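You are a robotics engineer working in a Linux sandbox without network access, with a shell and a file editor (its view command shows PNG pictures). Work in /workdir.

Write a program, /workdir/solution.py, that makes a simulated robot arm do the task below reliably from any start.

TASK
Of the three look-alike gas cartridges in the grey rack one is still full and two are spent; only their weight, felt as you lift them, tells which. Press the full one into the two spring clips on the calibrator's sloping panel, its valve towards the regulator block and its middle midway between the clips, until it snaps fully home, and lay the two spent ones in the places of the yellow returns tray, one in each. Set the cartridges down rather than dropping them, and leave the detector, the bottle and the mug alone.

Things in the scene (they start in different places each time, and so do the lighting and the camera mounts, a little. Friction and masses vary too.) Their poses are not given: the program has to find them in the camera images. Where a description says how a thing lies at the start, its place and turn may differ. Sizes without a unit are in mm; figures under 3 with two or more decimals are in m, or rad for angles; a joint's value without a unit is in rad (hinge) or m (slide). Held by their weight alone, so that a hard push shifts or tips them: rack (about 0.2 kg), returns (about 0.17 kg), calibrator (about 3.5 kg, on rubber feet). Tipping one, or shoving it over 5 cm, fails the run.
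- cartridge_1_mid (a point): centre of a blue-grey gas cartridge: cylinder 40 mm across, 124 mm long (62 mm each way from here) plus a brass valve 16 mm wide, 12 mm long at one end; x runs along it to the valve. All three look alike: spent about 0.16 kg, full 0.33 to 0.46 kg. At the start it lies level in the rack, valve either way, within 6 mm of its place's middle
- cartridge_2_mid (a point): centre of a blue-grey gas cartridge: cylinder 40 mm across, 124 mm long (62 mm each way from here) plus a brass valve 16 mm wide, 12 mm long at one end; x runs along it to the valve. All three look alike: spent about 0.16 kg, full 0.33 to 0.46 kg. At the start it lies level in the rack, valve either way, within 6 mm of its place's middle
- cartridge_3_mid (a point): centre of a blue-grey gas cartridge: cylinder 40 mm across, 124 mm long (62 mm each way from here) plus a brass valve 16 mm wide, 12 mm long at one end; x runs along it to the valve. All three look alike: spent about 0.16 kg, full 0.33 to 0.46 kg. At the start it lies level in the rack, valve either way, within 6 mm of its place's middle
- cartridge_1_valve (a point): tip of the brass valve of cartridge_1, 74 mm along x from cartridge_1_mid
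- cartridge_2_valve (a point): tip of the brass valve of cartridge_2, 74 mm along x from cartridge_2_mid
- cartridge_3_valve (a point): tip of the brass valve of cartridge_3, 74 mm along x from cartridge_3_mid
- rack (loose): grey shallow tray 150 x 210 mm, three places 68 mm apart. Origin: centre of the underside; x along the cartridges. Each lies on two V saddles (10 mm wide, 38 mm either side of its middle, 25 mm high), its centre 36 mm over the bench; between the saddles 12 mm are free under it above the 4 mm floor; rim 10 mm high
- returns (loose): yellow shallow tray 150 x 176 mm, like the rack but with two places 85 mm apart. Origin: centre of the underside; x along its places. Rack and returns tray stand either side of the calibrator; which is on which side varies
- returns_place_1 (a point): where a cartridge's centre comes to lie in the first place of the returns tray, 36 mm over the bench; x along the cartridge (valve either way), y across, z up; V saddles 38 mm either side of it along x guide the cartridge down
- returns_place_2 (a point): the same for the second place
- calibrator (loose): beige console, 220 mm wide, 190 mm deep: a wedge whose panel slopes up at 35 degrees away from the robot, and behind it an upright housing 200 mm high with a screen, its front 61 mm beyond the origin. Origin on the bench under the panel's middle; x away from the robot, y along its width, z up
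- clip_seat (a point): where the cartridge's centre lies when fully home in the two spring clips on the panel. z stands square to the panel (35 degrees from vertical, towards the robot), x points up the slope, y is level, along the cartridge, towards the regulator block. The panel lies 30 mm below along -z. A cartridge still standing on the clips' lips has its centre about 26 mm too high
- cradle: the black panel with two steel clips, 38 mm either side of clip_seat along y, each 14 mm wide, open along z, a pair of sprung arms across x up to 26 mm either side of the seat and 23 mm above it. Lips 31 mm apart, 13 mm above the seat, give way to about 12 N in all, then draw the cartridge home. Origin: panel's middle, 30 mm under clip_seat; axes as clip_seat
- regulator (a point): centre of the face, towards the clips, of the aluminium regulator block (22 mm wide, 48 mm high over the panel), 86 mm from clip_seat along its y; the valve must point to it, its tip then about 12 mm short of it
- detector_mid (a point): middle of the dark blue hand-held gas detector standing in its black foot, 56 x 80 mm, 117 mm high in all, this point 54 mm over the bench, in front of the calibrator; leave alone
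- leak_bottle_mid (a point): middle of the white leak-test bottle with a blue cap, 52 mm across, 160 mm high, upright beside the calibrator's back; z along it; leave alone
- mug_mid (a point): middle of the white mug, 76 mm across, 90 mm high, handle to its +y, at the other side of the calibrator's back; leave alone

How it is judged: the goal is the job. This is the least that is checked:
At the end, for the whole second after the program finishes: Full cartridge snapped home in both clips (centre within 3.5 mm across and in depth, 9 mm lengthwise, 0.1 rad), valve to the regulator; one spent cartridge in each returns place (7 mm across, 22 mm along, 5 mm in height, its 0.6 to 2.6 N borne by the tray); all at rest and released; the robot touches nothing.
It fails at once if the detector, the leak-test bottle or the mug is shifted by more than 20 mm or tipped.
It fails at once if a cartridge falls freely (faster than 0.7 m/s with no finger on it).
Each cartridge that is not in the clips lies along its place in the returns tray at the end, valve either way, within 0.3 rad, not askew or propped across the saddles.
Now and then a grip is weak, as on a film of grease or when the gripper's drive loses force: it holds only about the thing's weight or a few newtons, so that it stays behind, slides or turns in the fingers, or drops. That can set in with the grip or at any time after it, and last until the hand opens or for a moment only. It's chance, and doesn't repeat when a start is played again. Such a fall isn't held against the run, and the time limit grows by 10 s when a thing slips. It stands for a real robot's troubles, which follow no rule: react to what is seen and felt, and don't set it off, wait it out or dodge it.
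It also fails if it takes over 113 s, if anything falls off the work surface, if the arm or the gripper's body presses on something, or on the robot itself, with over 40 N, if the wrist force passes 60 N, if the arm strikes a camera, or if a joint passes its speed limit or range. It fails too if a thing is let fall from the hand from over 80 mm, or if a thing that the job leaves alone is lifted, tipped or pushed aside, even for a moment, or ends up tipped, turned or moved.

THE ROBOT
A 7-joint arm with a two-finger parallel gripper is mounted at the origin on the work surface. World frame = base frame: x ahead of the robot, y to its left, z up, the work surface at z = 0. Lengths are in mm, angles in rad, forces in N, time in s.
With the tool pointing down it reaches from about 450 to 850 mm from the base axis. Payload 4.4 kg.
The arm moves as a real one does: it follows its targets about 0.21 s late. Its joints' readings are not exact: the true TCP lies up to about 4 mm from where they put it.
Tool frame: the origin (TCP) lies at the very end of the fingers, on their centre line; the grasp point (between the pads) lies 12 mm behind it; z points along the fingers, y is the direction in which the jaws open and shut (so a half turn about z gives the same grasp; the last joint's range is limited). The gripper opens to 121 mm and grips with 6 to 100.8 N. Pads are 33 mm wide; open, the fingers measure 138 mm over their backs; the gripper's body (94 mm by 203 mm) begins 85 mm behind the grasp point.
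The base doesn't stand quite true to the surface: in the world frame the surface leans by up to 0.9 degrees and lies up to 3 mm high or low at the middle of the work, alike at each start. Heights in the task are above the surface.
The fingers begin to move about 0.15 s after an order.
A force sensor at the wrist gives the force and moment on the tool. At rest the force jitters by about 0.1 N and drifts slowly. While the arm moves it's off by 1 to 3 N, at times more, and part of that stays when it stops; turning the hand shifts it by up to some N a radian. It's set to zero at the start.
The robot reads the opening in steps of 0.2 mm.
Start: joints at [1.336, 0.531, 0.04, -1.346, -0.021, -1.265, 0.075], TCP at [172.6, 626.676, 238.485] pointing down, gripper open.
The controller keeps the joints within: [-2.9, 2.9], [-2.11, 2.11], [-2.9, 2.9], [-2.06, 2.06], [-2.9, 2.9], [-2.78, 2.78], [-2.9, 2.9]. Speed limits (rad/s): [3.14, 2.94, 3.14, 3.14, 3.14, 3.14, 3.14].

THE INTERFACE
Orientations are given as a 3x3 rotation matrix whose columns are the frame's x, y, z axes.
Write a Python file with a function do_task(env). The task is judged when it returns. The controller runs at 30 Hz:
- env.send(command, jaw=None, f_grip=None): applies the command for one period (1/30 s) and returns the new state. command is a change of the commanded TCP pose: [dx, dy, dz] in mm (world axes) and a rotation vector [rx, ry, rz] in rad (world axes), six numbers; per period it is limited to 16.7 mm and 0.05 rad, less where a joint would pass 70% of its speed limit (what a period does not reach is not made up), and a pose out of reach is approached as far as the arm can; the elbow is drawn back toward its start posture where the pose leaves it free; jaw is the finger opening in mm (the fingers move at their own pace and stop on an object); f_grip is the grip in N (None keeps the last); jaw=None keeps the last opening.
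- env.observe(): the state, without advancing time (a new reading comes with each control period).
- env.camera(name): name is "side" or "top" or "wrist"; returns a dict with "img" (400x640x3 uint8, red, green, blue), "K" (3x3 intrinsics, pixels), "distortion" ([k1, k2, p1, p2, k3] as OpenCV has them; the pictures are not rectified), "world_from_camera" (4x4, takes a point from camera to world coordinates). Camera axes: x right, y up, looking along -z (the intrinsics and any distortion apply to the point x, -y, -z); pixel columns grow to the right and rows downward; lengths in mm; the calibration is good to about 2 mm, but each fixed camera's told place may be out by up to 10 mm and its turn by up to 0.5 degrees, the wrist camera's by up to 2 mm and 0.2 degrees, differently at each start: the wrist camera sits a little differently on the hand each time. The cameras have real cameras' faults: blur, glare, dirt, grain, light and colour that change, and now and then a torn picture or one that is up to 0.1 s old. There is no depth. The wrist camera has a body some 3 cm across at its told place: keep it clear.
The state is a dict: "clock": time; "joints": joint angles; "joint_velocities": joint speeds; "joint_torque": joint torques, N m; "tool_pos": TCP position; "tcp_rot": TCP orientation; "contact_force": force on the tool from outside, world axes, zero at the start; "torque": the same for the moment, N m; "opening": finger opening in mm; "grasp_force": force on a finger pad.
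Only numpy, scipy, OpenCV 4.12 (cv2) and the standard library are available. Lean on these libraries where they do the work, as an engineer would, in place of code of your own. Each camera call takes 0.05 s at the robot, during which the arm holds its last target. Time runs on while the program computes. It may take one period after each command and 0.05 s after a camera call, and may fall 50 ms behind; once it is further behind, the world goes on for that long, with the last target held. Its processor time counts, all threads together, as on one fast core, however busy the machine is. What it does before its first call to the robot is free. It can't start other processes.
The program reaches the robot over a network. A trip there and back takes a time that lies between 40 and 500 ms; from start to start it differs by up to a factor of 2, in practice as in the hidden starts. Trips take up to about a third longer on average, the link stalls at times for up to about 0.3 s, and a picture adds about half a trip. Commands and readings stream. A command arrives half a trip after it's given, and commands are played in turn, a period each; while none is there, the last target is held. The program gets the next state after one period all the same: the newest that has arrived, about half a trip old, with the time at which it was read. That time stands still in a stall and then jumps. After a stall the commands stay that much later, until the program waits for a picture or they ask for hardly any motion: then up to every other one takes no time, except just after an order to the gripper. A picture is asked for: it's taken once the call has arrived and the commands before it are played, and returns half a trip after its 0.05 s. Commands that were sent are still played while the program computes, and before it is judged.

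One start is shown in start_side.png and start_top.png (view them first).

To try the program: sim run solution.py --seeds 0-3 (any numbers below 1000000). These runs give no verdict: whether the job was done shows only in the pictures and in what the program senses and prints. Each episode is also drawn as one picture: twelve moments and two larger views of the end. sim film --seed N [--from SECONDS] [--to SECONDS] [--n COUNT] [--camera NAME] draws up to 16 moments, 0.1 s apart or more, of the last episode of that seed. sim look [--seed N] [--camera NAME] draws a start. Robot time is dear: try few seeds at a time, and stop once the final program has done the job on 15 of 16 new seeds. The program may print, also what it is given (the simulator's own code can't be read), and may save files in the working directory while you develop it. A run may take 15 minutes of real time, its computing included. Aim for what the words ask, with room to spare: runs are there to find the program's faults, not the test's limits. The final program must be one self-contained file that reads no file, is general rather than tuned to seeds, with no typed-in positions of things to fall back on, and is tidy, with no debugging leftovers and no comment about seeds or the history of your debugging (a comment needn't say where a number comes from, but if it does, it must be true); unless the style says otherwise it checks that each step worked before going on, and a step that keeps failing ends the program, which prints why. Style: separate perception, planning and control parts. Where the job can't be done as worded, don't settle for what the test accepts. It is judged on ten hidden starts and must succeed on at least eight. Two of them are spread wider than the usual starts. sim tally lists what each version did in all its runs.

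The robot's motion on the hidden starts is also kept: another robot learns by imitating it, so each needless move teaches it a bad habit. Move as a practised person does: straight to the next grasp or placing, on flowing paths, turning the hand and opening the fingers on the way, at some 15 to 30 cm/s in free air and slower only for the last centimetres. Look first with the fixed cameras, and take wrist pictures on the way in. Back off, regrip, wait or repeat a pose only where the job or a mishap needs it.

View /workdir/start_side.png

View /workdir/start_top.png

```bash
cd /workdir; ls -la; sim --help; sim run --help; sim look --help; sim film --help; nproc; python3 -c "import cv2,scipy,numpy;print(cv2.__version__,scipy.__version__,numpy.__version__)"; python3 -V
```

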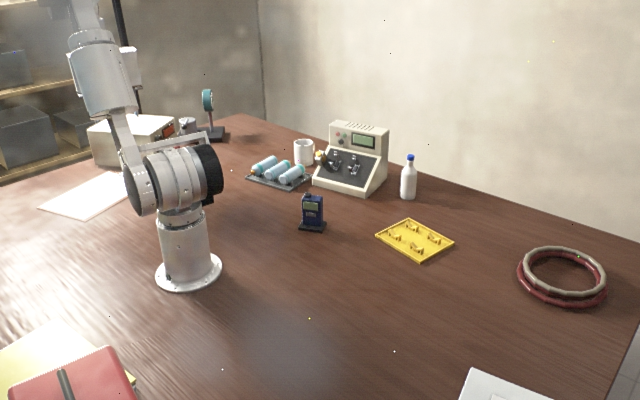

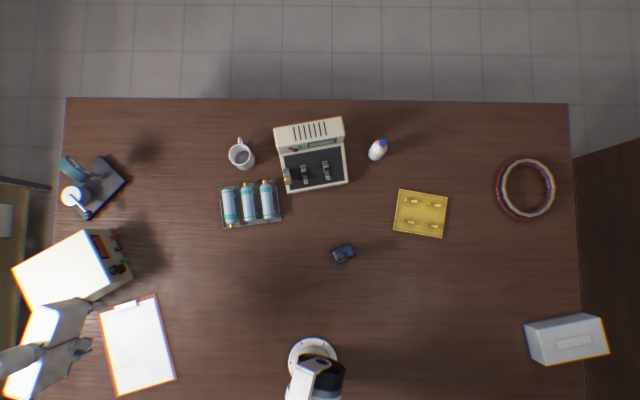

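```text
total 616
drwxr-xr-x  3 agent agent   4096 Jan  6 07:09 .
drwxr-xr-x 23 root  root    4096 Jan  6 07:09 ..
drwxr-xr-x  2 agent agent   4096 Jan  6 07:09 pics
-rw-r--r--  1 agent agent 346528 Jan  1  1970 start_side.png
-rw-r--r--  1 agent agent 269260 Jan  1  1970 start_top.png
usage: sim [-h] {run,look,film,tally} ...

positional arguments:
  {run,look,film,tally}

options:
  -h, --help            show this help message and exit
usage: sim run [-h] [--seeds SEEDS] [--film] program

positional arguments:
  program

options:
  -h, --help     show this help message and exit
  --seeds SEEDS
  --film
usage: sim look [-h] [--seed SEED] [--camera CAMERA]

options:
  -h, --help       show this help message and exit
  --seed SEED
  --camera CAMERA
usage: sim film [-h] [--seed SEED] [--from START] [--to STOP] [--n N]
                [--camera CAMERA]

options:
  -h, --help       show this help message and exit
  --seed SEED
  --from START
  --to STOP
  --n N
  --camera CAMERA
4
4.12.0 1.16.1 2.3.5
Python 3.13.15
```

```bash
cd /workdir; for s in 1 2 3; do sim look --seed $s; done; sim look --seed 1 --camera wrist; ls pics; sim tally
```

```text
picture: /workdir/pics/look_1.png
picture: /workdir/pics/look_2.png
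picture: /workdir/pics/look_3.png
picture: /workdir/pics/look_4.png
look_1.png
look_2.png
look_3.png
look_4.png
no runs yet
```

View /workdir/pics/look_1.png

View /workdir/pics/look_2.png

View /workdir/pics/look_4.png

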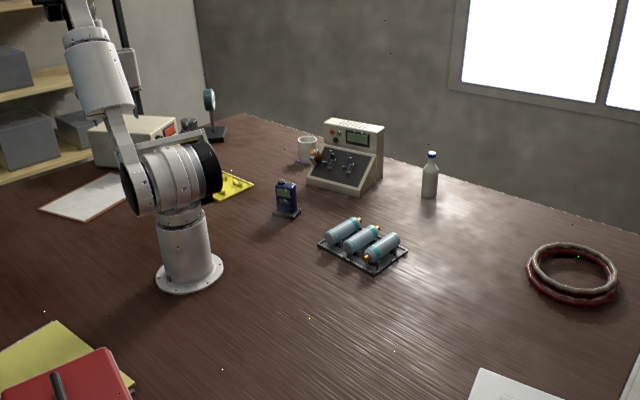

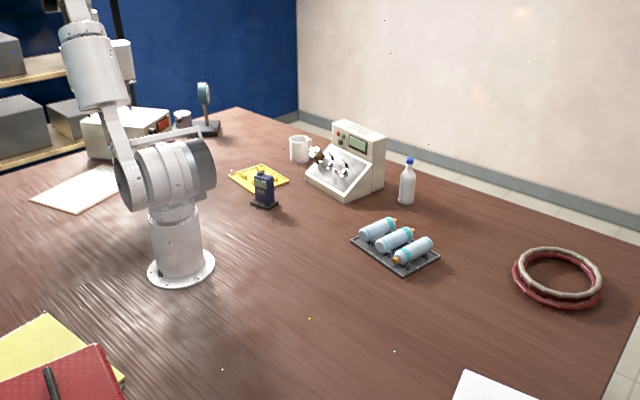

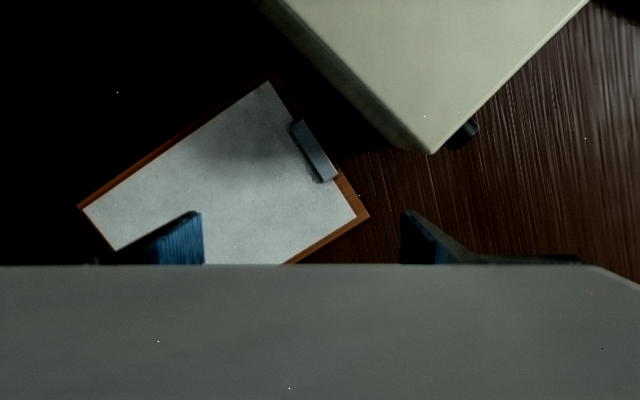

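```bash
cd /workdir; mkdir -p data dev; cat > dev/cap.py <<'E'
import numpy as np, pickle, time, os
def do_task(env):
    np.set_printoptions(precision=3,suppress=True)
    s=env.observe(); print(s)
    d={'s':s}
    for n in ('top','side','wrist'):
        c=env.camera(n); d[n]=c; print(n,env.observe()['clock'],{k:v for k,v in c.items() if k!='img'})
    i=len(os.listdir('/workdir/data'))
    pickle.dump(d,open('/workdir/data/cap_%d.pkl'%time.time_ns(),'wb'))
E
sim run dev/cap.py --seeds 0-1; ls data
```

```text
seed 0: ran (2.42 s)
  peaks (forces smoothed over 0.04 s; joint_speed as a share of its limit): {'wrist_N': 0.04, 'joint_speed': 0.0}
  printed:
    {'clock': 0.0, 'joints': array([ 1.336,  0.531,  0.04 , -1.346, -0.021, -1.265,  0.075]), 'joint_velocities': array([-0.002, -0.001, -0.001,  0.001,  0.001,  0.002,  0.   ]), 'joint_torque': array([ -0.403, -49.646,  -2.228,  18.217,  -1.069,  -0.002,   0.049]), 'tool_pos': array([172.503, 626.681, 238.458]), 'tcp_rot': array([[ 0.265,  0.964, -0.   ],
           [ 0.964, -0.265, -0.   ],
           [-0.   , -0.   , -1.   ]]), 'contact_force': array([0., 0., 0.]), 'torque': array([-0.002, -0.002, -0.004]), 'grasp_force': 0.0, 'opening': 121.095}
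    top 0.2417 {'K': array([[358.858,   0.   , 315.125],
           [  0.   , 358.8  , 203.75 ],
           [  0.   ,   0.   ,   1.   ]]), 'distortion': array([-0.05 ,  0.052, -0.   ,  0.001, -0.015]), 'world_from_camera': array([[  -0.01 ,    0.994,   -0.106,  433.725],
           [  -1.   ,   -0.01 ,    0.004,   -2.054],
           [   0.003,    0.106,    0.994, 1263.801],
           [   0.   ,    0.   ,    0.   ,    1.   ]])}
    side 0.625 {'K': array([[474.3,   0. , 326.2],
           [  0. , 474.3, 172.1],
           [  0. ,   0. ,   1. ]]), 'distortion': array([ 0.16, -0.22,  0.  ,  0.  ,  0.  ]), 'world_from_camera': array([[   0.678,    0.319,   -0.662, -510.008],
           [  -0.735,    0.296,   -0.61 , -989.401],
           [   0.002,    0.9  ,    0.435,  777.074],
           [   0.   ,    0.   ,    0.   ,    1.   ]])}
    wrist 1.0083 {'K': array([[357.633,   0.   , 319.5  ],
           [  0.   , 358.611, 199.5  ],
           [  0.   ,   0.   ,   1.   ]]), 'distortion': array([-0.052,  0.06 ,  0.   ,  0.   ,  0.   ]), 'world_from_camera': array([[  0.964,   0.26 ,   0.052, 197.936],
           [ -0.265,   0.945,   0.194, 686.689],
           [  0.001,  -0.201,   0.98 , 448.933],
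           [  0.   ,   0.   ,   0.   ,   1.   ]])}
seed 1: ran (2.28 s)
  peaks (forces smoothed over 0.04 s; joint_speed as a share of its limit): {'wrist_N': 0.04, 'joint_speed': 0.0}
  printed:
    {'clock': 0.0, 'joints': array([ 1.336,  0.531,  0.04 , -1.346, -0.021, -1.265,  0.075]), 'joint_velocities': array([-0.001, -0.   ,  0.002,  0.002,  0.001,  0.001,  0.001]), 'joint_torque': array([ -0.396, -49.593,  -2.202,  18.281,  -1.021,   0.018,   0.048]), 'tool_pos': array([172.503, 626.682, 238.455]), 'tcp_rot': array([[ 0.265,  0.964, -0.   ],
           [ 0.964, -0.265, -0.   ],
           [-0.   , -0.   , -1.   ]]), 'contact_force': array([0., 0., 0.]), 'torque': array([ 0.004, -0.008,  0.002]), 'grasp_force': 0.0, 'opening': 121.095}
    top 0.2167 {'K': array([[358.858,   0.   , 315.125],
           [  0.   , 358.8  , 203.75 ],
           [  0.   ,   0.   ,   1.   ]]), 'distortion': array([-0.05 ,  0.052, -0.   ,  0.001, -0.015]), 'world_from_camera': array([[  -0.02 ,    0.993,   -0.115,  411.408],
           [  -1.   ,   -0.02 ,   -0.002,   10.053],
           [  -0.004,    0.115,    0.993, 1281.837],
           [   0.   ,    0.   ,    0.   ,    1.   ]])}
    side 0.5583 {'K': array([[474.3,   0. , 326.2],
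           [  0. , 474.3, 172.1],
           [  0. ,   0. ,   1. ]]), 'distortion': array([ 0.16, -0.22,  0.  ,  0.  ,  0.  ]), 'world_from_camera': array([[   0.665,    0.349,   -0.661, -510.217],
           [  -0.747,    0.276,   -0.605, -975.467],
           [  -0.028,    0.896,    0.444,  791.956],
           [   0.   ,    0.   ,    0.   ,    1.   ]])}
    wrist 0.9 {'K': array([[357.633,   0.   , 319.5  ],
           [  0.   , 358.611, 199.5  ],
           [  0.   ,   0.   ,   1.   ]]), 'distortion': array([-0.052,  0.06 ,  0.   ,  0.   ,  0.   ]), 'world_from_camera': array([[  0.964,   0.26 ,   0.052, 197.934],
           [ -0.265,   0.945,   0.194, 686.689],
           [  0.001,  -0.201,   0.98 , 448.935],
           [  0.   ,   0.   ,   0.   ,   1.   ]])}
2 run
cap_1799219543641837939.pkl
cap_1799219545815796083.pkl
```

```bash
cd /workdir; mkdir -p looks; time for s in $(seq 0 23); do p=$(sim look --seed $s --camera top | awk '{print $2}'); cp $p looks/top_$s.png; done; python3 -c "
import cv2,numpy as np
ims=[cv2.resize(cv2.imread(f'looks/top_{i}.png')[80:320,150:490],None,fx=1.4,fy=1.4,interpolation=cv2.INTER_CUBIC) for i in range(24)]
for k in range(2): cv2.imwrite(f'm{k}.png',np.vstack([np.hstack(ims[k*12+r*4:k*12+r*4+4]) for r in range(3)]))
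"; sim tally
```

View /workdir/m0.png

View /workdir/m1.png

```text
version 1, dev/cap.py: 2 runs, on seeds 0-1; peak wrist force 0 N, highest fall 0 mm, largest shift of a thing to be left alone 0 mm
The program as it stands hasn't run.

real	1m41.410s
user	0m0.942s
sys	0m0.406s
```

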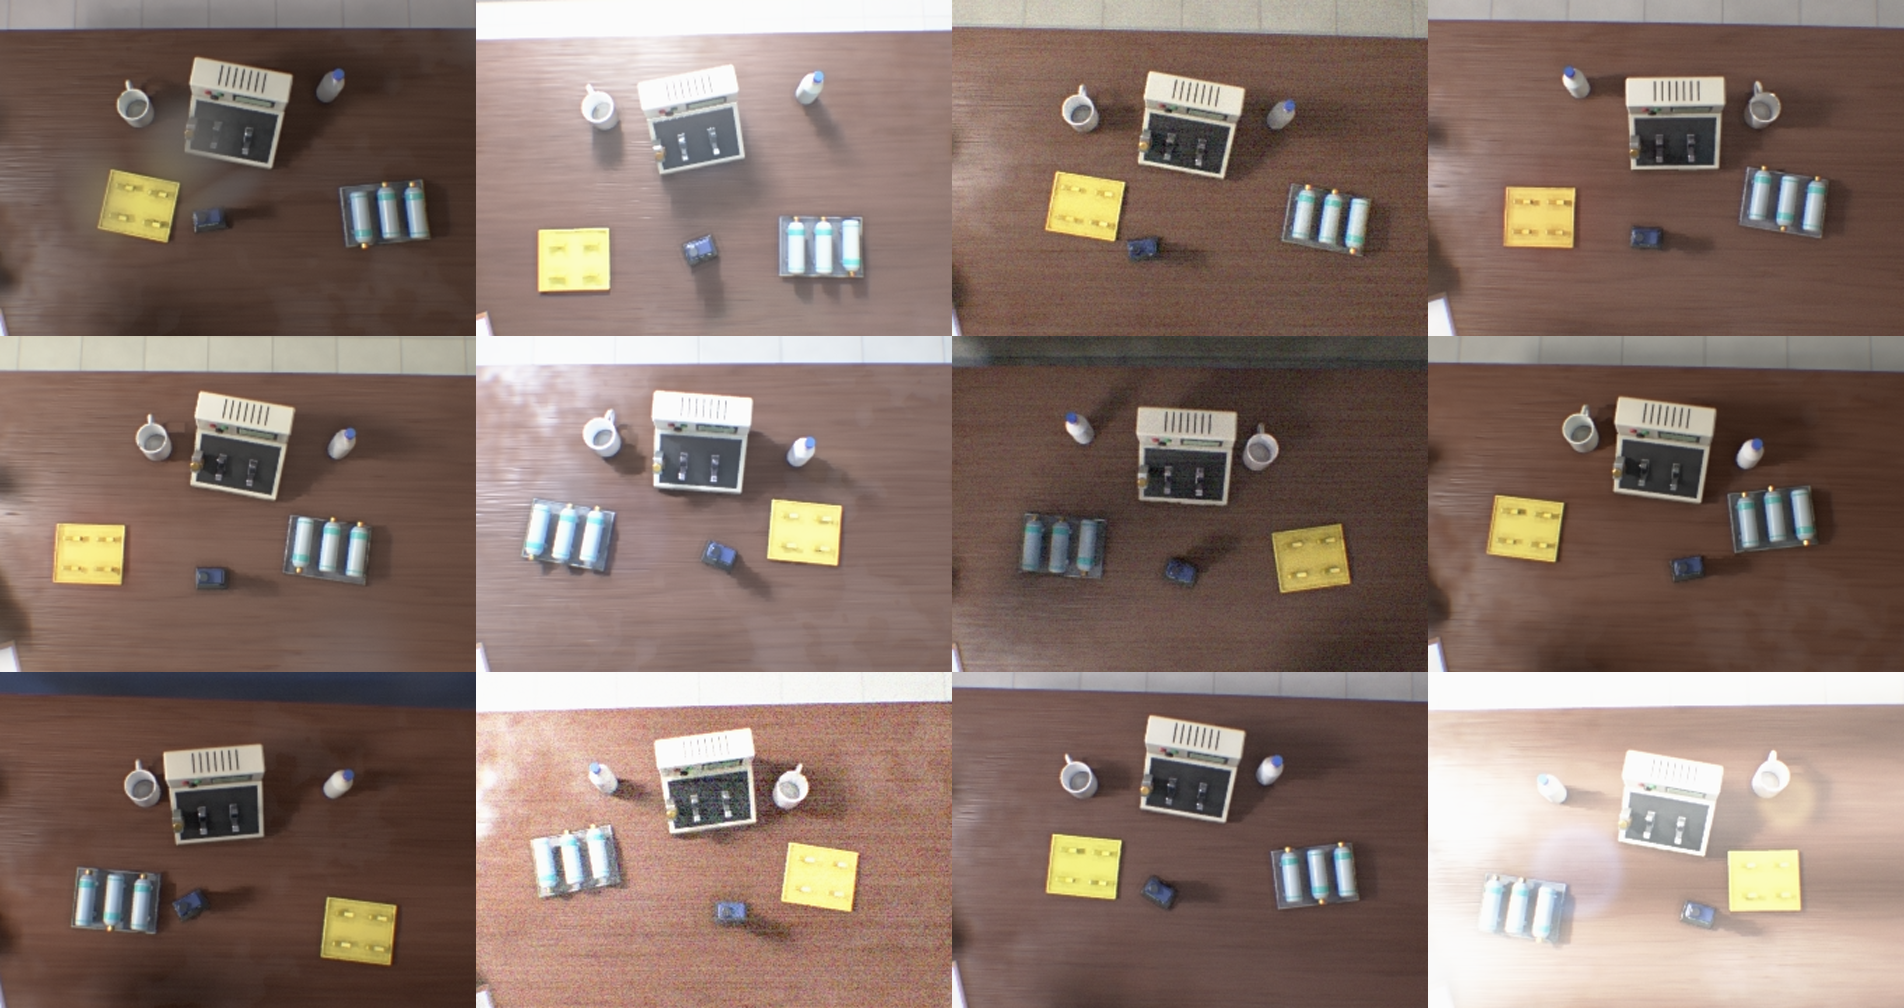

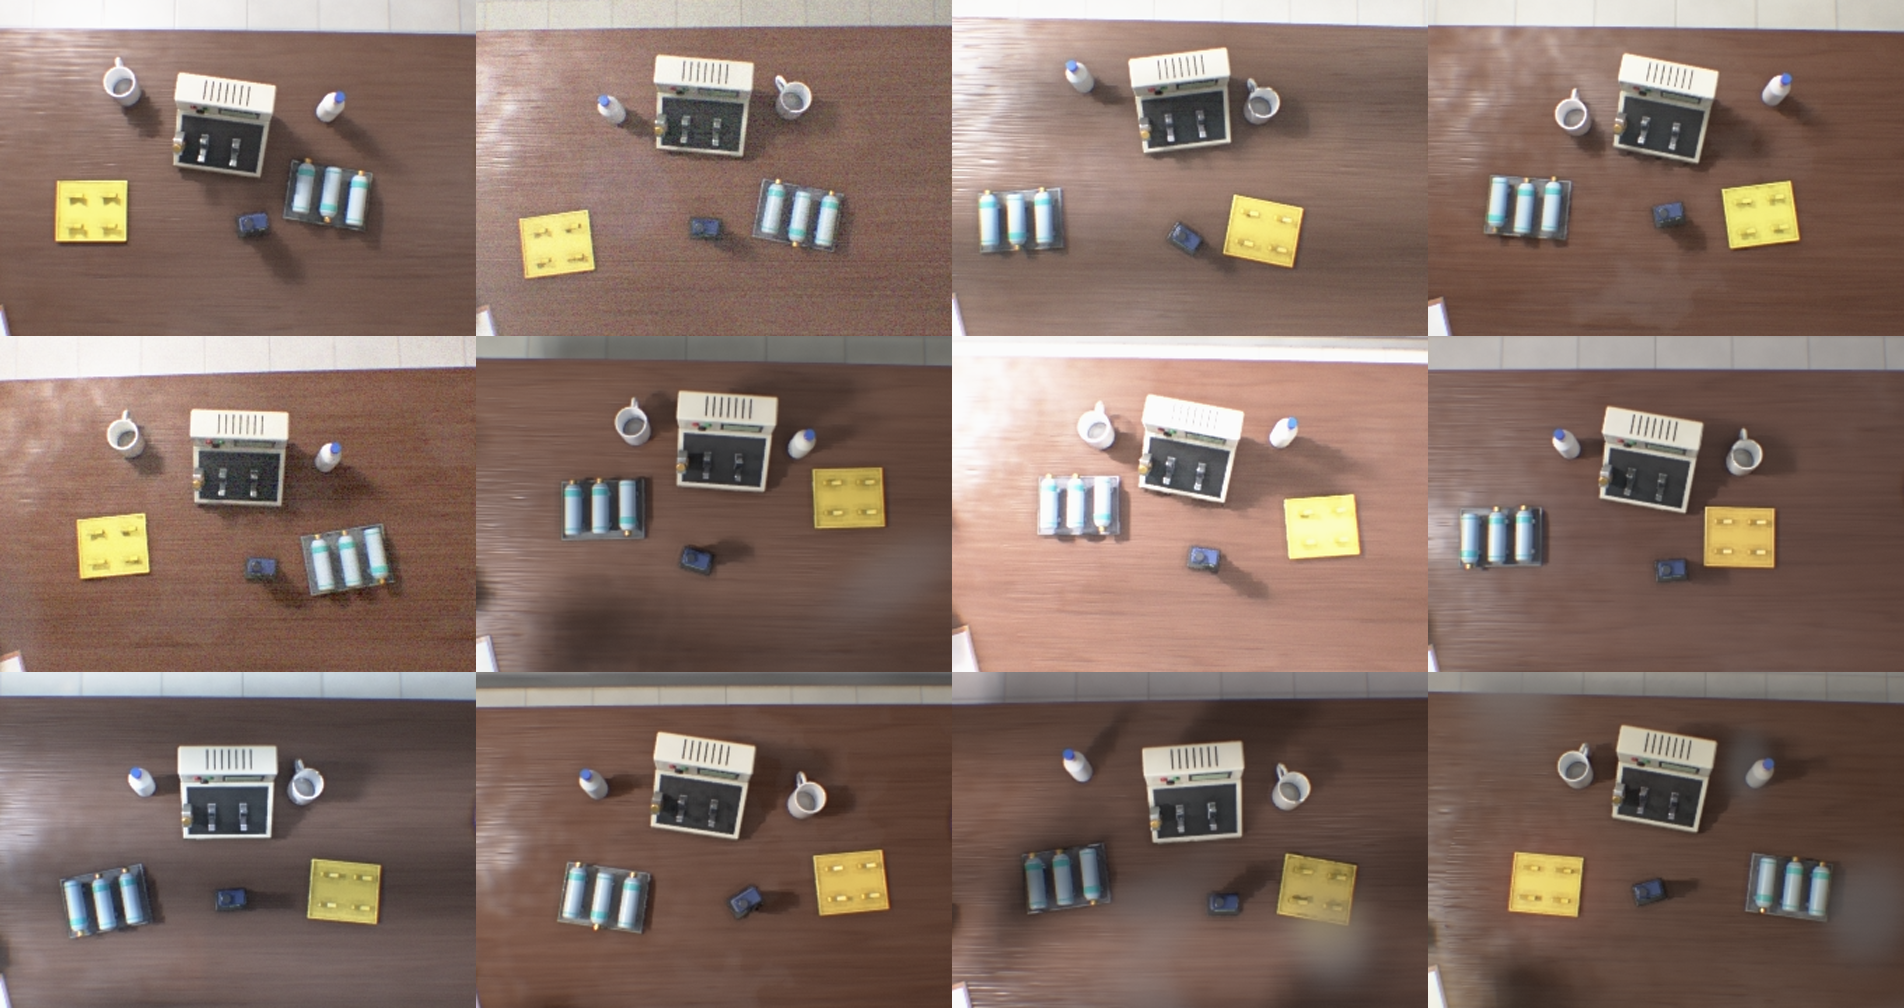

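```bash
cd /workdir; cat > dev/u.py <<'E'
import numpy as np, cv2, pickle, glob
np.set_printoptions(precision=2,suppress=True,linewidth=160)
F=np.diag([1.,-1,-1])
def proj(c,P):
    T=c['world_from_camera']; Q=(np.atleast_2d(P)-T[:3,3])@T[:3,:3]@F
    return cv2.projectPoints(Q,np.zeros(3),np.zeros(3),c['K'],c['distortion'])[0][:,0]
def ray(c,uv):
    n=cv2.undistortPoints(np.array(uv,float).reshape(-1,1,2),c['K'],c['distortion'])[:,0]
    return np.c_[n,np.ones(len(n))]@F@c['world_from_camera'][:3,:3].T
def back(c,uv,z):
    d=ray(c,uv); o=c['world_from_camera'][:3,3]
    return o+d*((z-o[2])/d[:,2])[:,None]
def ortho(c,z,x0,x1,y0,y1,s):
    X,Y=np.meshgrid(np.arange(x1,x0,-s),np.arange(y1,y0,-s),indexing='ij')
    uv=proj(c,np.c_[X.ravel(),Y.ravel(),np.full(X.size,z)].astype(float)).reshape(*X.shape,2).astype(np.float32)
    return cv2.remap(c['img'],uv[...,0],uv[...,1],cv2.INTER_CUBIC)
E
cd dev; python3 -c "
from u import *
d=pickle.load(open(sorted(glob.glob('../data/cap*'))[0],'rb'))
im=ortho(d['top'],36,300,900,-500,500,1)[...,::-1].copy()
for x in range(300,900,100): cv2.line(im,(0,900-x),(1000,900-x),(0,255,0),1); cv2.putText(im,str(x),(0,900-x),0,.4,(255,255,255))
for y in range(-400,500,100): cv2.line(im,(500-y,0),(500-y,600),(0,255,0),1); cv2.putText(im,str(y),(500-y,10),0,.4,(255,255,255))
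cv2.imwrite('../m0.png',im)"
```

View /workdir/m0.png

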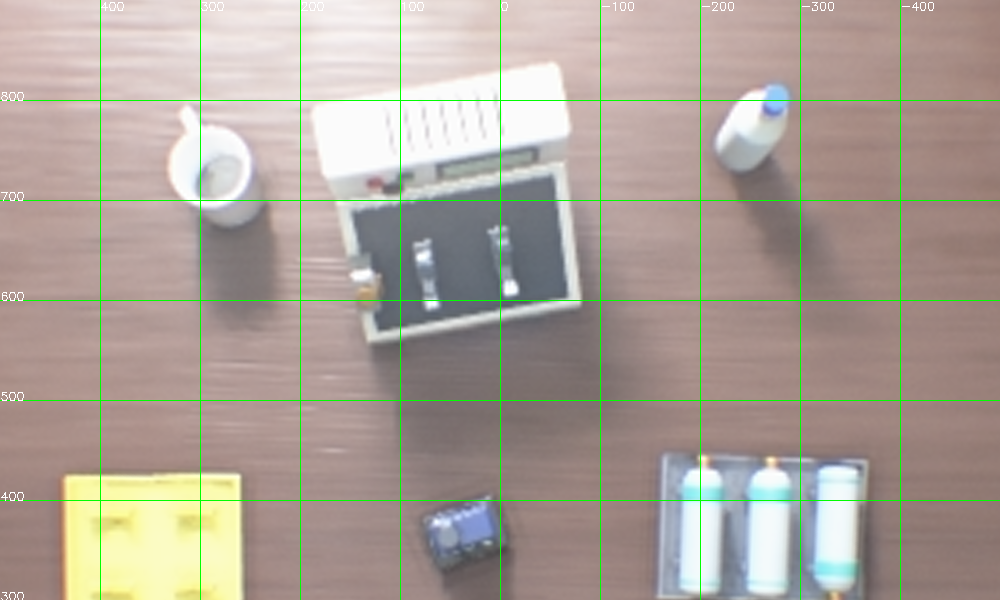

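```bash
cd /workdir; cat > dev/base.py <<'E'
import numpy as np, pickle, time
from scipy.spatial.transform import Rotation as Rot
def down(yaw): 
    c,s=np.cos(yaw),np.sin(yaw); return np.array([[c,s,0],[s,-c,0],[0,0,-1.]])
def Rz(a): return Rot.from_rotvec([0,0,a]).as_matrix()
def Ry(a): return Rot.from_rotvec([0,a,0]).as_matrix()
class A:
    def __init__(s,env):
        s.env=env; st=env.observe(); s.p=st['tool_pos'].copy(); s.R=st['tcp_rot'].copy(); s.log=[]; s.pics=[]; s.tag=''
    def step(s,p,R,jaw=None,f=None):
        st=s.env.send(np.r_[p-s.p,Rot.from_matrix(R@s.R.T).as_rotvec()],jaw,f); s.p=p.copy(); s.R=R
        s.log.append(dict(st,cp=p.copy(),cR=R,tag=s.tag)); return st
    def move(s,p,R=None,v=200,jaw=None,T=None):
        p=np.array(p,float); R=s.R if R is None else R; p0=s.p.copy(); R0=s.R; w=Rot.from_matrix(R@R0.T).as_rotvec()
        T=T or max(1.5*np.linalg.norm(p-p0)/v,1.5*np.linalg.norm(w)/1.0,.4); n=int(T*30)
        for i in range(1,n+1):
            u=i/n; u=u*u*(3-2*u); s.step(p0+u*(p-p0),Rot.from_rotvec(u*w).as_matrix()@R0,jaw)
    def wait(s,t,jaw=None,f=None):
        for i in range(int(t*30)): st=s.step(s.p,s.R,jaw,f)
        return st
    def pic(s,n='wrist'):
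        c=s.env.camera(n); c['name']=n; c['st']=s.env.observe(); c['tag']=s.tag; s.pics.append(c); return c
    def save(s,n): pickle.dump((s.log,s.pics),open('/workdir/data/%s.pkl'%n,'wb'))
E
cat dev/base.py > dev/ex1.py; cat >> dev/ex1.py <<'E'
def do_task(env):
    a=A(env); a.pic('top'); a.pic('side')
    def view(p,R,jaw=None):
        a.move(p,R,jaw=jaw); a.wait(.6); a.pic(); st=env.observe(); print(np.round(st['tool_pos']-a.p,1),np.round(st['joints'],2),np.round(st['contact_force'],2))
    view([370,350,150],down(0),62)
    view([370,350,90],down(0))
    a.move([480,300,230])
    view([530,40,250],down(0))
    C=Rz(.17); o=np.array([630,35,100.]); n=C@Ry(-.611)@[0,0,1]
    view(o+140*n,C@Ry(-.611)@down(np.pi/2))
    view(o+70*n,C@Ry(-.611)@down(np.pi/2))
    view(o+140*n,C@Ry(-.611)@down(0))
    view(o+140*n,C@Ry(-.611)@down(-np.pi/2))
    view(o+70*n,C@Ry(-.611)@down(-np.pi/2))
    a.move([500,-100,230],down(-.3))
    view([380,-290,170],down(0))
    view([370,-270,100],down(0))
    view([370,-200,100],down(0))
    a.save('ex1')
E
sim run dev/ex1.py --seeds 1; cd dev; python3 -c "
from u import *
l,p=pickle.load(open('../data/ex1.pkl','rb'))
ims=[c['img'][...,::-1] for c in p[1:]]
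cv2.imwrite('../m0.png',np.vstack([np.hstack(ims[r*3:r*3+3]) for r in range(4)]))"
```

View /workdir/m0.png

```text
seed 1: ran (31.67 s, 0.06 s of it while the program computed)
  peaks (forces smoothed over 0.04 s; joint_speed as a share of its limit): {'wrist_N': 1.48, 'joint_speed': 0.68}
  printed:
    [0.  0.1 0. ] [ 1.02  0.44 -0.26 -1.8   0.14 -0.92  0.7 ] [-1.28  0.17 -0.22]
    [0.  0.2 0.2] [ 0.99  0.51 -0.22 -1.86  0.15 -0.78  0.69] [-1.21  0.05  0.16]
    [0.1 0.2 0.1] [ 0.26  0.35 -0.15 -1.63  0.06 -1.17  0.09] [-1.23  0.08  0.15]
    [-0.3  0.2 -0.2] [ 0.66  0.29 -0.74 -2.06  0.88 -0.38 -2.48] [-0.25  0.29  0.48]
    [-0.   0.5  0.5] [ 0.39  0.38 -0.48 -2.05  1.14 -0.3  -2.77] [-0.2   0.21  0.22]
    [0.  0.  0.1] [ 0.82  0.46 -1.06 -2.01  1.2  -0.57 -1.19] [-1.23  0.03 -0.54]
    [0.  0.1 0.1] [ 0.88  0.66 -1.3  -1.99  1.43 -0.81  0.22] [-1.76  1.31 -0.7 ]
    [0.  0.3 0.3] [ 0.74  0.74 -1.14 -1.98  1.58 -0.77  0.09] [-1.82  1.26 -0.43]
    [0.1 0.2 0.1] [-0.24  0.42 -0.44 -1.81  0.21 -0.96 -0.77] [-1.22  0.08 -0.01]
    [ 0.1 -0.1  0.3] [-0.25  0.47 -0.4  -1.94  0.26 -0.77 -0.79] [-1.2   0.01  0.06]
    [-0.1 -0.3  0.1] [-0.06  0.44 -0.45 -2.03  0.28 -0.74 -0.68] [-1.29  0.04  0.02]
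seed 1 drawn, picture: /workdir/pics/film_3_1.png
1 run
```

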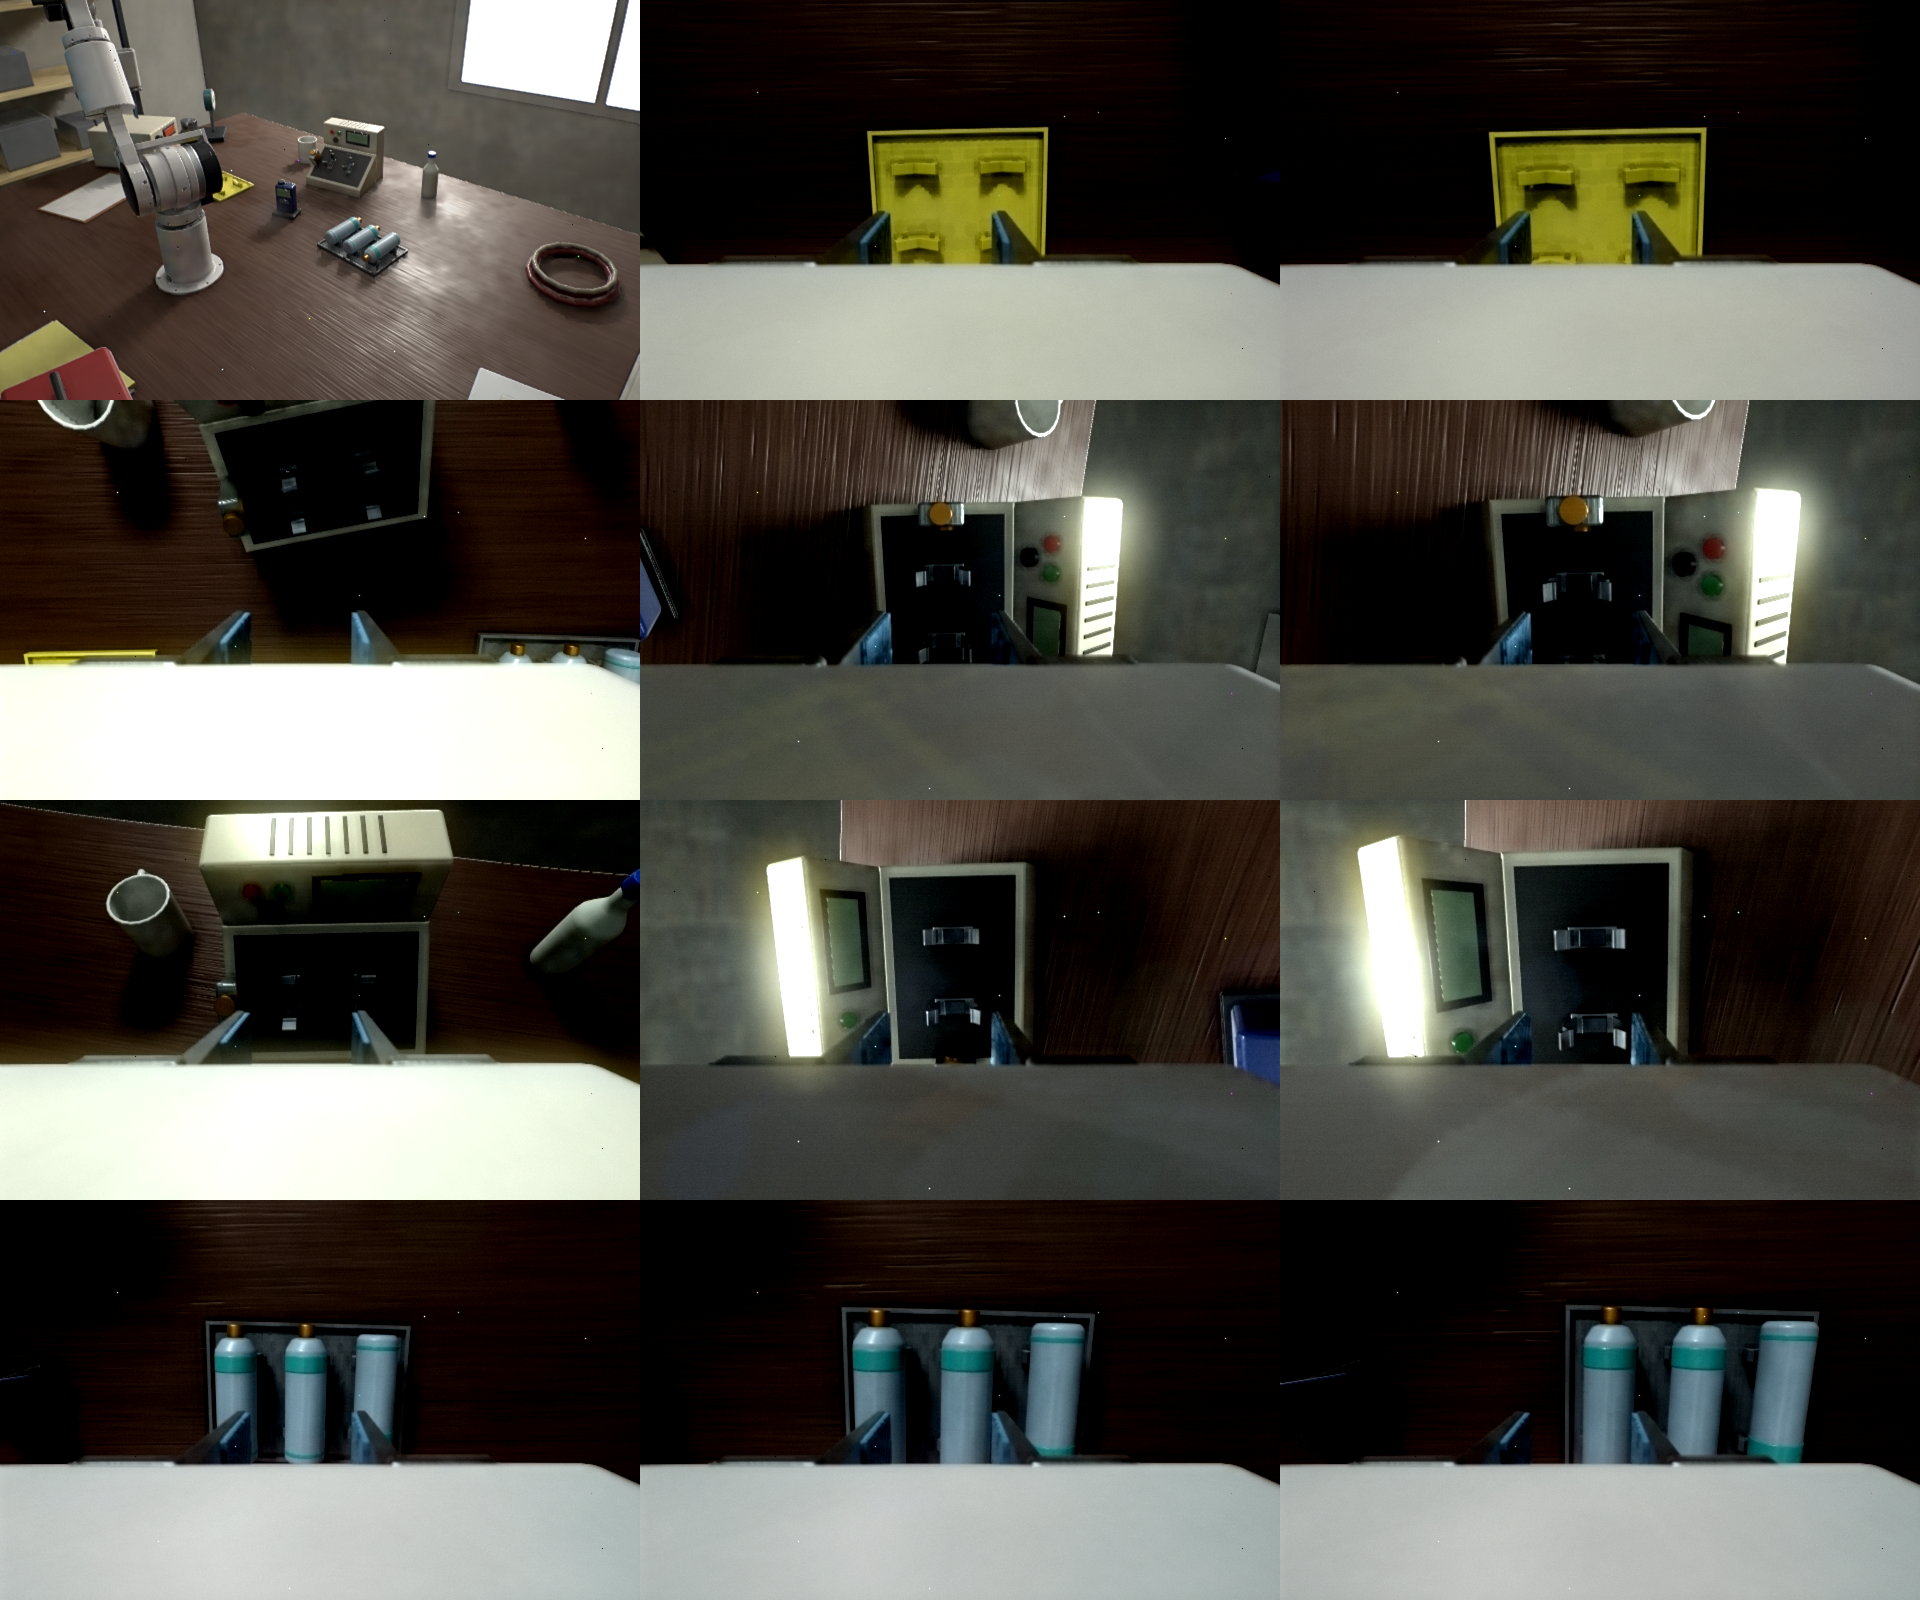

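```bash
cd /workdir/dev; cat > kin.py <<'E'
from u import *
from scipy.spatial.transform import Rotation as Rot
from scipy.optimize import least_squares
import itertools
l,p=pickle.load(open('../data/ex1.pkl','rb'))
Q=np.array([s['joints'] for s in l])[::8]; P=np.array([s['tool_pos'] for s in l])[::8]; R=np.array([s['tcp_rot'] for s in l])[::8]
def rots(q,sg):
    M=np.tile(np.eye(3),(len(q),1,1)); out=[M]
    for j in range(7):
        ax=np.array([0,0,1.] if j%2==0 else [0,1.,0])*sg[j]
        M=M@Rot.from_rotvec(q[:,j:j+1]*ax).as_matrix(); out.append(M)
    return out
best=sorted((np.std(np.transpose(rots(Q,sg)[-1],(0,2,1))@R,axis=0).sum(),sg) for sg in itertools.product([1,-1],repeat=7))
print(best[:3]); sg=best[0][1]; M=rots(Q,sg); print((np.transpose(M[-1],(0,2,1))@R).mean(0))
A=np.concatenate(M,axis=2).reshape(-1,24); x=np.linalg.lstsq(A,P.ravel(),rcond=1e-6)[0]; print(x.reshape(8,3),np.abs(A@x-P.ravel()).max())
t=np.array([s['clock'] for s in l]); f=np.array([s['contact_force'] for s in l]); cp=np.array([s['cp'] for s in l]); tp=np.array([s['tool_pos'] for s in l])
print(np.diff(t)[:100]*30)
E
python3 kin.py; python3 -c "import matplotlib; print('mpl')"
```

```text
[(np.float64(1.541325190435668e-15), (1, 1, 1, -1, 1, -1, 1)), (np.float64(2.1282123203155074), (1, 1, 1, 1, -1, -1, -1)), (np.float64(2.5316033939946783), (1, -1, 1, 1, 1, 1, 1))]
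[[-1. -0.  0.]
 [ 0. -1. -0.]
 [-0.  0.  1.]]
[[ -0.     0.   143.49]
 [ -0.    41.34 143.5 ]
 [  0.    41.34 260.48]
 [  0.   -35.16 260.48]
 [ -0.   -35.16 200.04]
 [  0.   -25.22 200.04]
 [  0.   -25.22 187.91]
 [  0.    -0.   187.9 ]] 1.5916157281026244e-12
[ 1.    1.75  1.    1.25  0.75  0.5   1.    2.    1.    0.5   1.    1.25  1.    1.    1.    0.75  1.    1.    0.75  1.    1.75  0.75  1.    0.75  1.    1.
  0.25  2.    1.    1.25  0.5   0.5   1.    0.75  2.    1.    1.25  1.    0.5   1.    1.25  1.    1.    1.    1.25  1.    0.75  1.    1.    0.5   1.    1.5
  1.    1.25  1.    1.    0.5   1.    1.25  1.    0.75  1.    1.    1.    1.25  1.    1.25  0.75  1.    1.    1.    1.    0.75  1.    1.    1.25  0.75  1.
  1.25  1.    1.    1.25  0.75  1.    0.75  1.    1.25  0.5   1.    1.5   1.    1.    0.75  1.    1.    1.25 11.    0.75  1.    1.75]
Traceback (most recent call last):
  File "<string>", line 1, in <module>
    import matplotlib; print('mpl')
    ^^^^^^^^^^^^^^^^^
ModuleNotFoundError: No module named 'matplotlib'
```

```bash
cd /workdir/dev; cat > km.py <<'E'
from u import *
from scipy.spatial.transform import Rotation as Rot
Q0=np.array([1.336, 0.531, 0.04, -1.346, -0.021, -1.265, 0.075]); LIM=np.array([2.9,2.11,2.9,2.06,2.9,2.78,2.9])
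OFF=np.array([[0,0,287.],[0,82.68,0],[0,0,520.96],[0,-70.32,0],[0,0,400.08],[0,-50.44,0],[0,0,375.81]])
SG=(1,1,1,-1,1,-1,1)
def fk(q):
    M=np.eye(3); p=np.zeros(3); ax=[];ps=[]
    for j in range(7):
        c,s=np.cos(q[j]*SG[j]),np.sin(q[j]*SG[j])
        ax.append(M[:,2 if j%2==0 else 1]*SG[j]); ps.append(p)
        M=M@(np.array([[c,-s,0],[s,c,0],[0,0,1]]) if j%2==0 else np.array([[c,0,s],[0,1,0],[-s,0,c]])); p=p+M@OFF[j]
    ax=np.array(ax); J=np.r_[np.cross(ax,p-np.array(ps)).T/1000,ax.T]
    return p,M@np.diag([-1,-1,1.]),J
def step(q,p,R,k=.02,it=3):
    for i in range(it):
        pp,RR,J=fk(q); e=np.r_[(p-pp)/1000,Rot.from_matrix(R@RR.T).as_rotvec()]
        free=np.ones(7,bool)
        for _ in range(3):
            Jf=J*free; Ji=Jf.T@np.linalg.inv(Jf@Jf.T+1e-5*np.eye(6)); dq=Ji@e+(np.eye(7)-Ji@Jf)@((Q0-q)*free)*k*(i==0)
            bad=(np.abs(q+dq)>LIM)&(np.abs(q)>=LIM-1e-6)&free
            if not bad.any(): break
            free&=~bad
        q=np.clip(q+dq,-LIM,LIM)
    return q
if __name__=='__main__':
    l,p=pickle.load(open('../data/ex1.pkl','rb'))
    print(fk(l[0]['joints'])[0],l[0]['tool_pos'])
    idx=[i for i in range(len(l)-1) if l[i+1]['clock']-l[i]['clock']>.25]
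    for k in (0,.01,.03,.1,.3):
        q=Q0.copy(); E=[]
        for i,s in enumerate(l):
            q=step(q,s['cp'],s['cR'],k)
            if i in idx: E.append(np.abs(q-s['joints']).max())
        print(k,np.array(E))
    for s in l[:130:2]: print(round(s['clock'],2),s['cp']-s['tool_pos'],s['contact_force'],s['torque'],round(s['opening'],1))
E
python3 km.py
```

```text
[172.51 626.69 238.48] [172.51 626.7  238.48]
0 [0.1  0.12 0.26 0.03 0.03 0.02 0.01 0.01 0.47 0.48]
0.01 [0.11 0.14 0.28 0.03 0.05 0.34 0.43 0.56 0.03 0.05]
0.03 [0.12 0.16 0.27 0.03 0.05 0.34 0.57 0.68 0.01 0.03]
0.1 [0.13 0.17 0.27 0.03 0.05 0.34 0.59 0.68 0.01 0.02]
0.3 [0.13 0.17 0.27 0.03 0.05 0.34 0.59 0.68 0.01 0.02]
0.57 [ 0.09 -0.15 -0.06] [0.05 0.05 0.02] [-0.   -0.01  0.01] 121.1
0.66 [ 0.83 -1.18 -0.39] [ 0.09 -0.03 -0.11] [ 0.    0.01 -0.  ] 121.1
0.73 [ 2.27 -3.2  -1.04] [-0.    0.05  0.  ] [-0.01  0.01  0.  ] 121.1
0.78 [ 4.37 -6.15 -1.98] [-0.02  0.01 -0.15] [ 0.    0.01 -0.  ] 121.1
0.88 [ 7.1  -9.97 -3.23] [-0.11 -0.01 -0.07] [-0.   -0.01  0.  ] 121.1
0.93 [ 10.41 -14.62  -4.84] [-0.24  0.28  0.04] [0.01 0.01 0.  ] 118.4
1.0 [ 13.96 -19.62  -6.48] [-0.22  0.38  0.62] [ 0.04  0.02 -0.  ] 108.5
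1.07 [ 17.49 -24.21  -7.82] [-0.73  0.37  0.17] [0.03 0.05 0.  ] 97.9
1.12 [ 20.85 -28.77  -9.18] [-0.51  0.43 -0.14] [ 0.03  0.03 -0.  ] 88.4
1.19 [ 23.67 -32.8  -10.44] [-0.59  0.38 -0.29] [ 0.03  0.02 -0.01] 77.4
1.25 [ 26.68 -37.16 -11.85] [-0.22  0.38  0.2 ] [0.03 0.02 0.01] 68.1
1.33 [ 28.18 -39.5  -12.65] [0.24 0.38 0.5 ] [0.03 0.02 0.  ] 63.1
1.39 [ 30.92 -43.46 -13.94] [ 0.35  0.62 -0.17] [0.03 0.   0.  ] 62.3
1.46 [ 32.98 -46.49 -14.94] [ 0.24  1.14 -0.53] [0.03 0.02 0.01] 62.1
1.53 [ 34.21 -48.32 -15.55] [-0.73  0.64  0.24] [0.02 0.01 0.01] 62.1
1.61 [ 35.15 -49.73 -16.  ] [-0.99  1.61 -0.97] [0.   0.01 0.01] 62.1
1.64 [ 39.54 -55.92 -18.01] [-0.98  1.29 -0.56] [ 0.   -0.01  0.  ] 62.1
1.7 [ 41.94 -59.4  -19.18] [-0.93 -0.41 -0.33] [ 0.   -0.    0.01] 62.1
1.8 [ 40.77 -57.78 -18.55] [-1.15  0.92  1.11] [ 0.03  0.01 -0.01] 62.1
1.88 [ 41.14 -58.26 -18.64] [-0.38  0.81  1.24] [0.01 0.01 0.01] 62.1
1.93 [ 43.58 -61.7  -19.75] [ 0.14 -0.08  0.41] [0.01 0.   0.  ] 62.1
2.0 [ 43.17 -61.2  -19.63] [-0.52  0.23 -0.52] [0.01 0.   0.  ] 62.1
2.07 [ 43.37 -61.53 -19.77] [-0.76  0.4   0.05] [-0. -0.  0.] 62.1
2.14 [ 42.41 -60.23 -19.38] [-0.41  1.52 -0.28] [0.01 0.   0.  ] 62.1
2.2 [ 43.08 -61.19 -19.7 ] [ 0.14  0.79 -1.01] [-0.01 -0.01  0.  ] 62.1
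2.25 [ 44.47 -63.13 -20.34] [ 0.57  0.24 -0.56] [-0.   -0.01  0.01] 62.1
2.33 [ 41.9  -59.52 -19.21] [-0.63 -0.17  0.42] [-0.   -0.01  0.  ] 62.1
2.41 [ 40.06 -56.93 -18.41] [-0.39 -0.94  0.52] [-0.03 -0.04 -0.  ] 62.1
2.48 [ 39.15 -55.61 -18.03] [-0.65 -0.33 -0.35] [-0.02 -0.02  0.01] 62.1
2.52 [ 39.81 -56.52 -18.3 ] [-1.21  0.76  0.94] [-0.02 -0.01 -0.01] 62.1
2.6 [ 37.54 -53.3  -17.25] [-1.31  0.47  0.44] [-0.02 -0.02  0.  ] 62.1
2.66 [ 36.63 -52.03 -16.81] [-0.6  -0.01  1.25] [-0.02 -0.01  0.  ] 62.1
2.73 [ 34.56 -49.15 -15.87] [-0.57 -1.23  0.53] [-0.02 -0.01  0.  ] 62.1
2.8 [ 31.42 -44.83 -14.65] [-1.16 -0.53  0.96] [-0.02 -0.02 -0.  ] 62.1
2.87 [ 28.84 -41.33 -13.74] [-0.77  0.56 -0.13] [-0.02 -0.03 -0.  ] 62.1
2.93 [ 26.05 -37.45 -12.53] [-1.44 -0.19  0.77] [-0.04 -0.03 -0.  ] 62.1
3.0 [ 23.08 -33.18 -11.05] [-1.77 -0.46 -0.15] [-0.04 -0.02 -0.01] 62.1
3.06 [ 20.49 -29.44  -9.72] [-1.27 -0.84 -0.66] [-0.03 -0.03 -0.  ] 62.1
3.13 [ 16.45 -23.66  -7.72] [-1.66 -0.24  0.43] [-0.04 -0.02 -0.01] 62.1
3.19 [ 13.26 -19.1   -6.19] [-0.54 -0.36 -0.84] [-0.05 -0.04 -0.01] 62.1
3.27 [  9.26 -13.4   -4.32] [-0.9   0.02 -0.53] [-0.05 -0.03 -0.01] 62.1
3.34 [ 5.97 -8.72 -2.81] [-1.49 -0.29 -0.58] [-0.04 -0.03 -0.01] 62.1
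3.4 [ 3.93 -5.82 -1.88] [-0.83 -0.54  0.04] [-0.05 -0.04 -0.01] 62.1
3.46 [ 2.3  -3.5  -1.21] [-1.13 -0.25  0.16] [-0.04 -0.04 -0.02] 62.1
3.52 [ 1.04 -1.66 -0.72] [-1.59 -0.37  0.08] [-0.07 -0.05  0.  ] 62.1
3.6 [ 0.31 -0.4  -0.03] [-1.04 -0.1  -0.51] [-0.04 -0.03  0.  ] 62.1
3.67 [ 0.2  -0.17  0.28] [-1.29  0.16 -0.25] [-0.04 -0.01  0.  ] 62.1
3.73 [ 0.2  -0.2   0.33] [-1.13  0.18 -0.19] [-0.02 -0.01 -0.01] 62.1
3.8 [ 0.18 -0.25  0.23] [-1.12  0.19 -0.07] [-0.02 -0.01  0.  ] 62.1
4.19 [-0.03 -0.09 -3.88] [-1.39  0.16 -0.06] [-0.02 -0.01  0.  ] 62.1
4.28 [ -0.09  -0.03 -13.6 ] [-1.32  0.23 -0.21] [-0.02 -0.01  0.01] 62.1
4.34 [ -0.11   0.01 -26.58] [-1.26  0.14 -0.15] [-0.01 -0.01 -0.01] 62.1
4.38 [ -0.12   0.01 -40.22] [-1.24  0.25  0.01] [-0.02 -0.01  0.  ] 62.1
4.47 [ -0.32  -0.17 -51.31] [-1.38  0.1   0.99] [-0.03  0.01 -0.01] 62.1
4.53 [ -0.76  -0.41 -56.13] [-1.01  0.24  1.62] [-0.02 -0.   -0.01] 62.1
4.6 [ -1.12  -0.56 -50.91] [-0.43 -0.25  2.05] [-0.02 -0.02 -0.01] 62.1
4.67 [ -0.82  -0.54 -41.27] [-0.67 -0.47 -0.27] [-0.02 -0.02 -0.  ] 62.1
4.74 [ -0.34  -0.18 -29.43] [-0.6   0.07  0.11] [-0.02 -0.01 -0.  ] 62.1
4.81 [ -0.16   0.04 -19.18] [-1.26  0.15 -0.21] [-0.01 -0.01 -0.  ] 62.1
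4.87 [  0.13   0.36 -11.49] [-0.97  0.3  -1.23] [-0.02 -0.01 -0.  ] 62.1
4.93 [ 0.41  0.66 -5.56] [-1.57 -0.08 -1.15] [-0.04 -0.01 -0.02] 62.1
5.01 [ 0.23  0.58 -2.42] [-1.53  0.04 -0.46] [-0.02 -0.01  0.  ] 62.1
5.08 [-0.11  0.28 -1.47] [-1.36  0.2  -0.21] [-0.01 -0.02 -0.01] 62.1
5.14 [-0.3  -0.02 -1.16] [-1.08 -0.03  0.14] [-0.01 -0.01 -0.01] 62.1
5.54 [ 0.14 -0.25  0.09] [-1.07  0.17  0.28] [-0.02 -0.01 -0.01] 62.1
```

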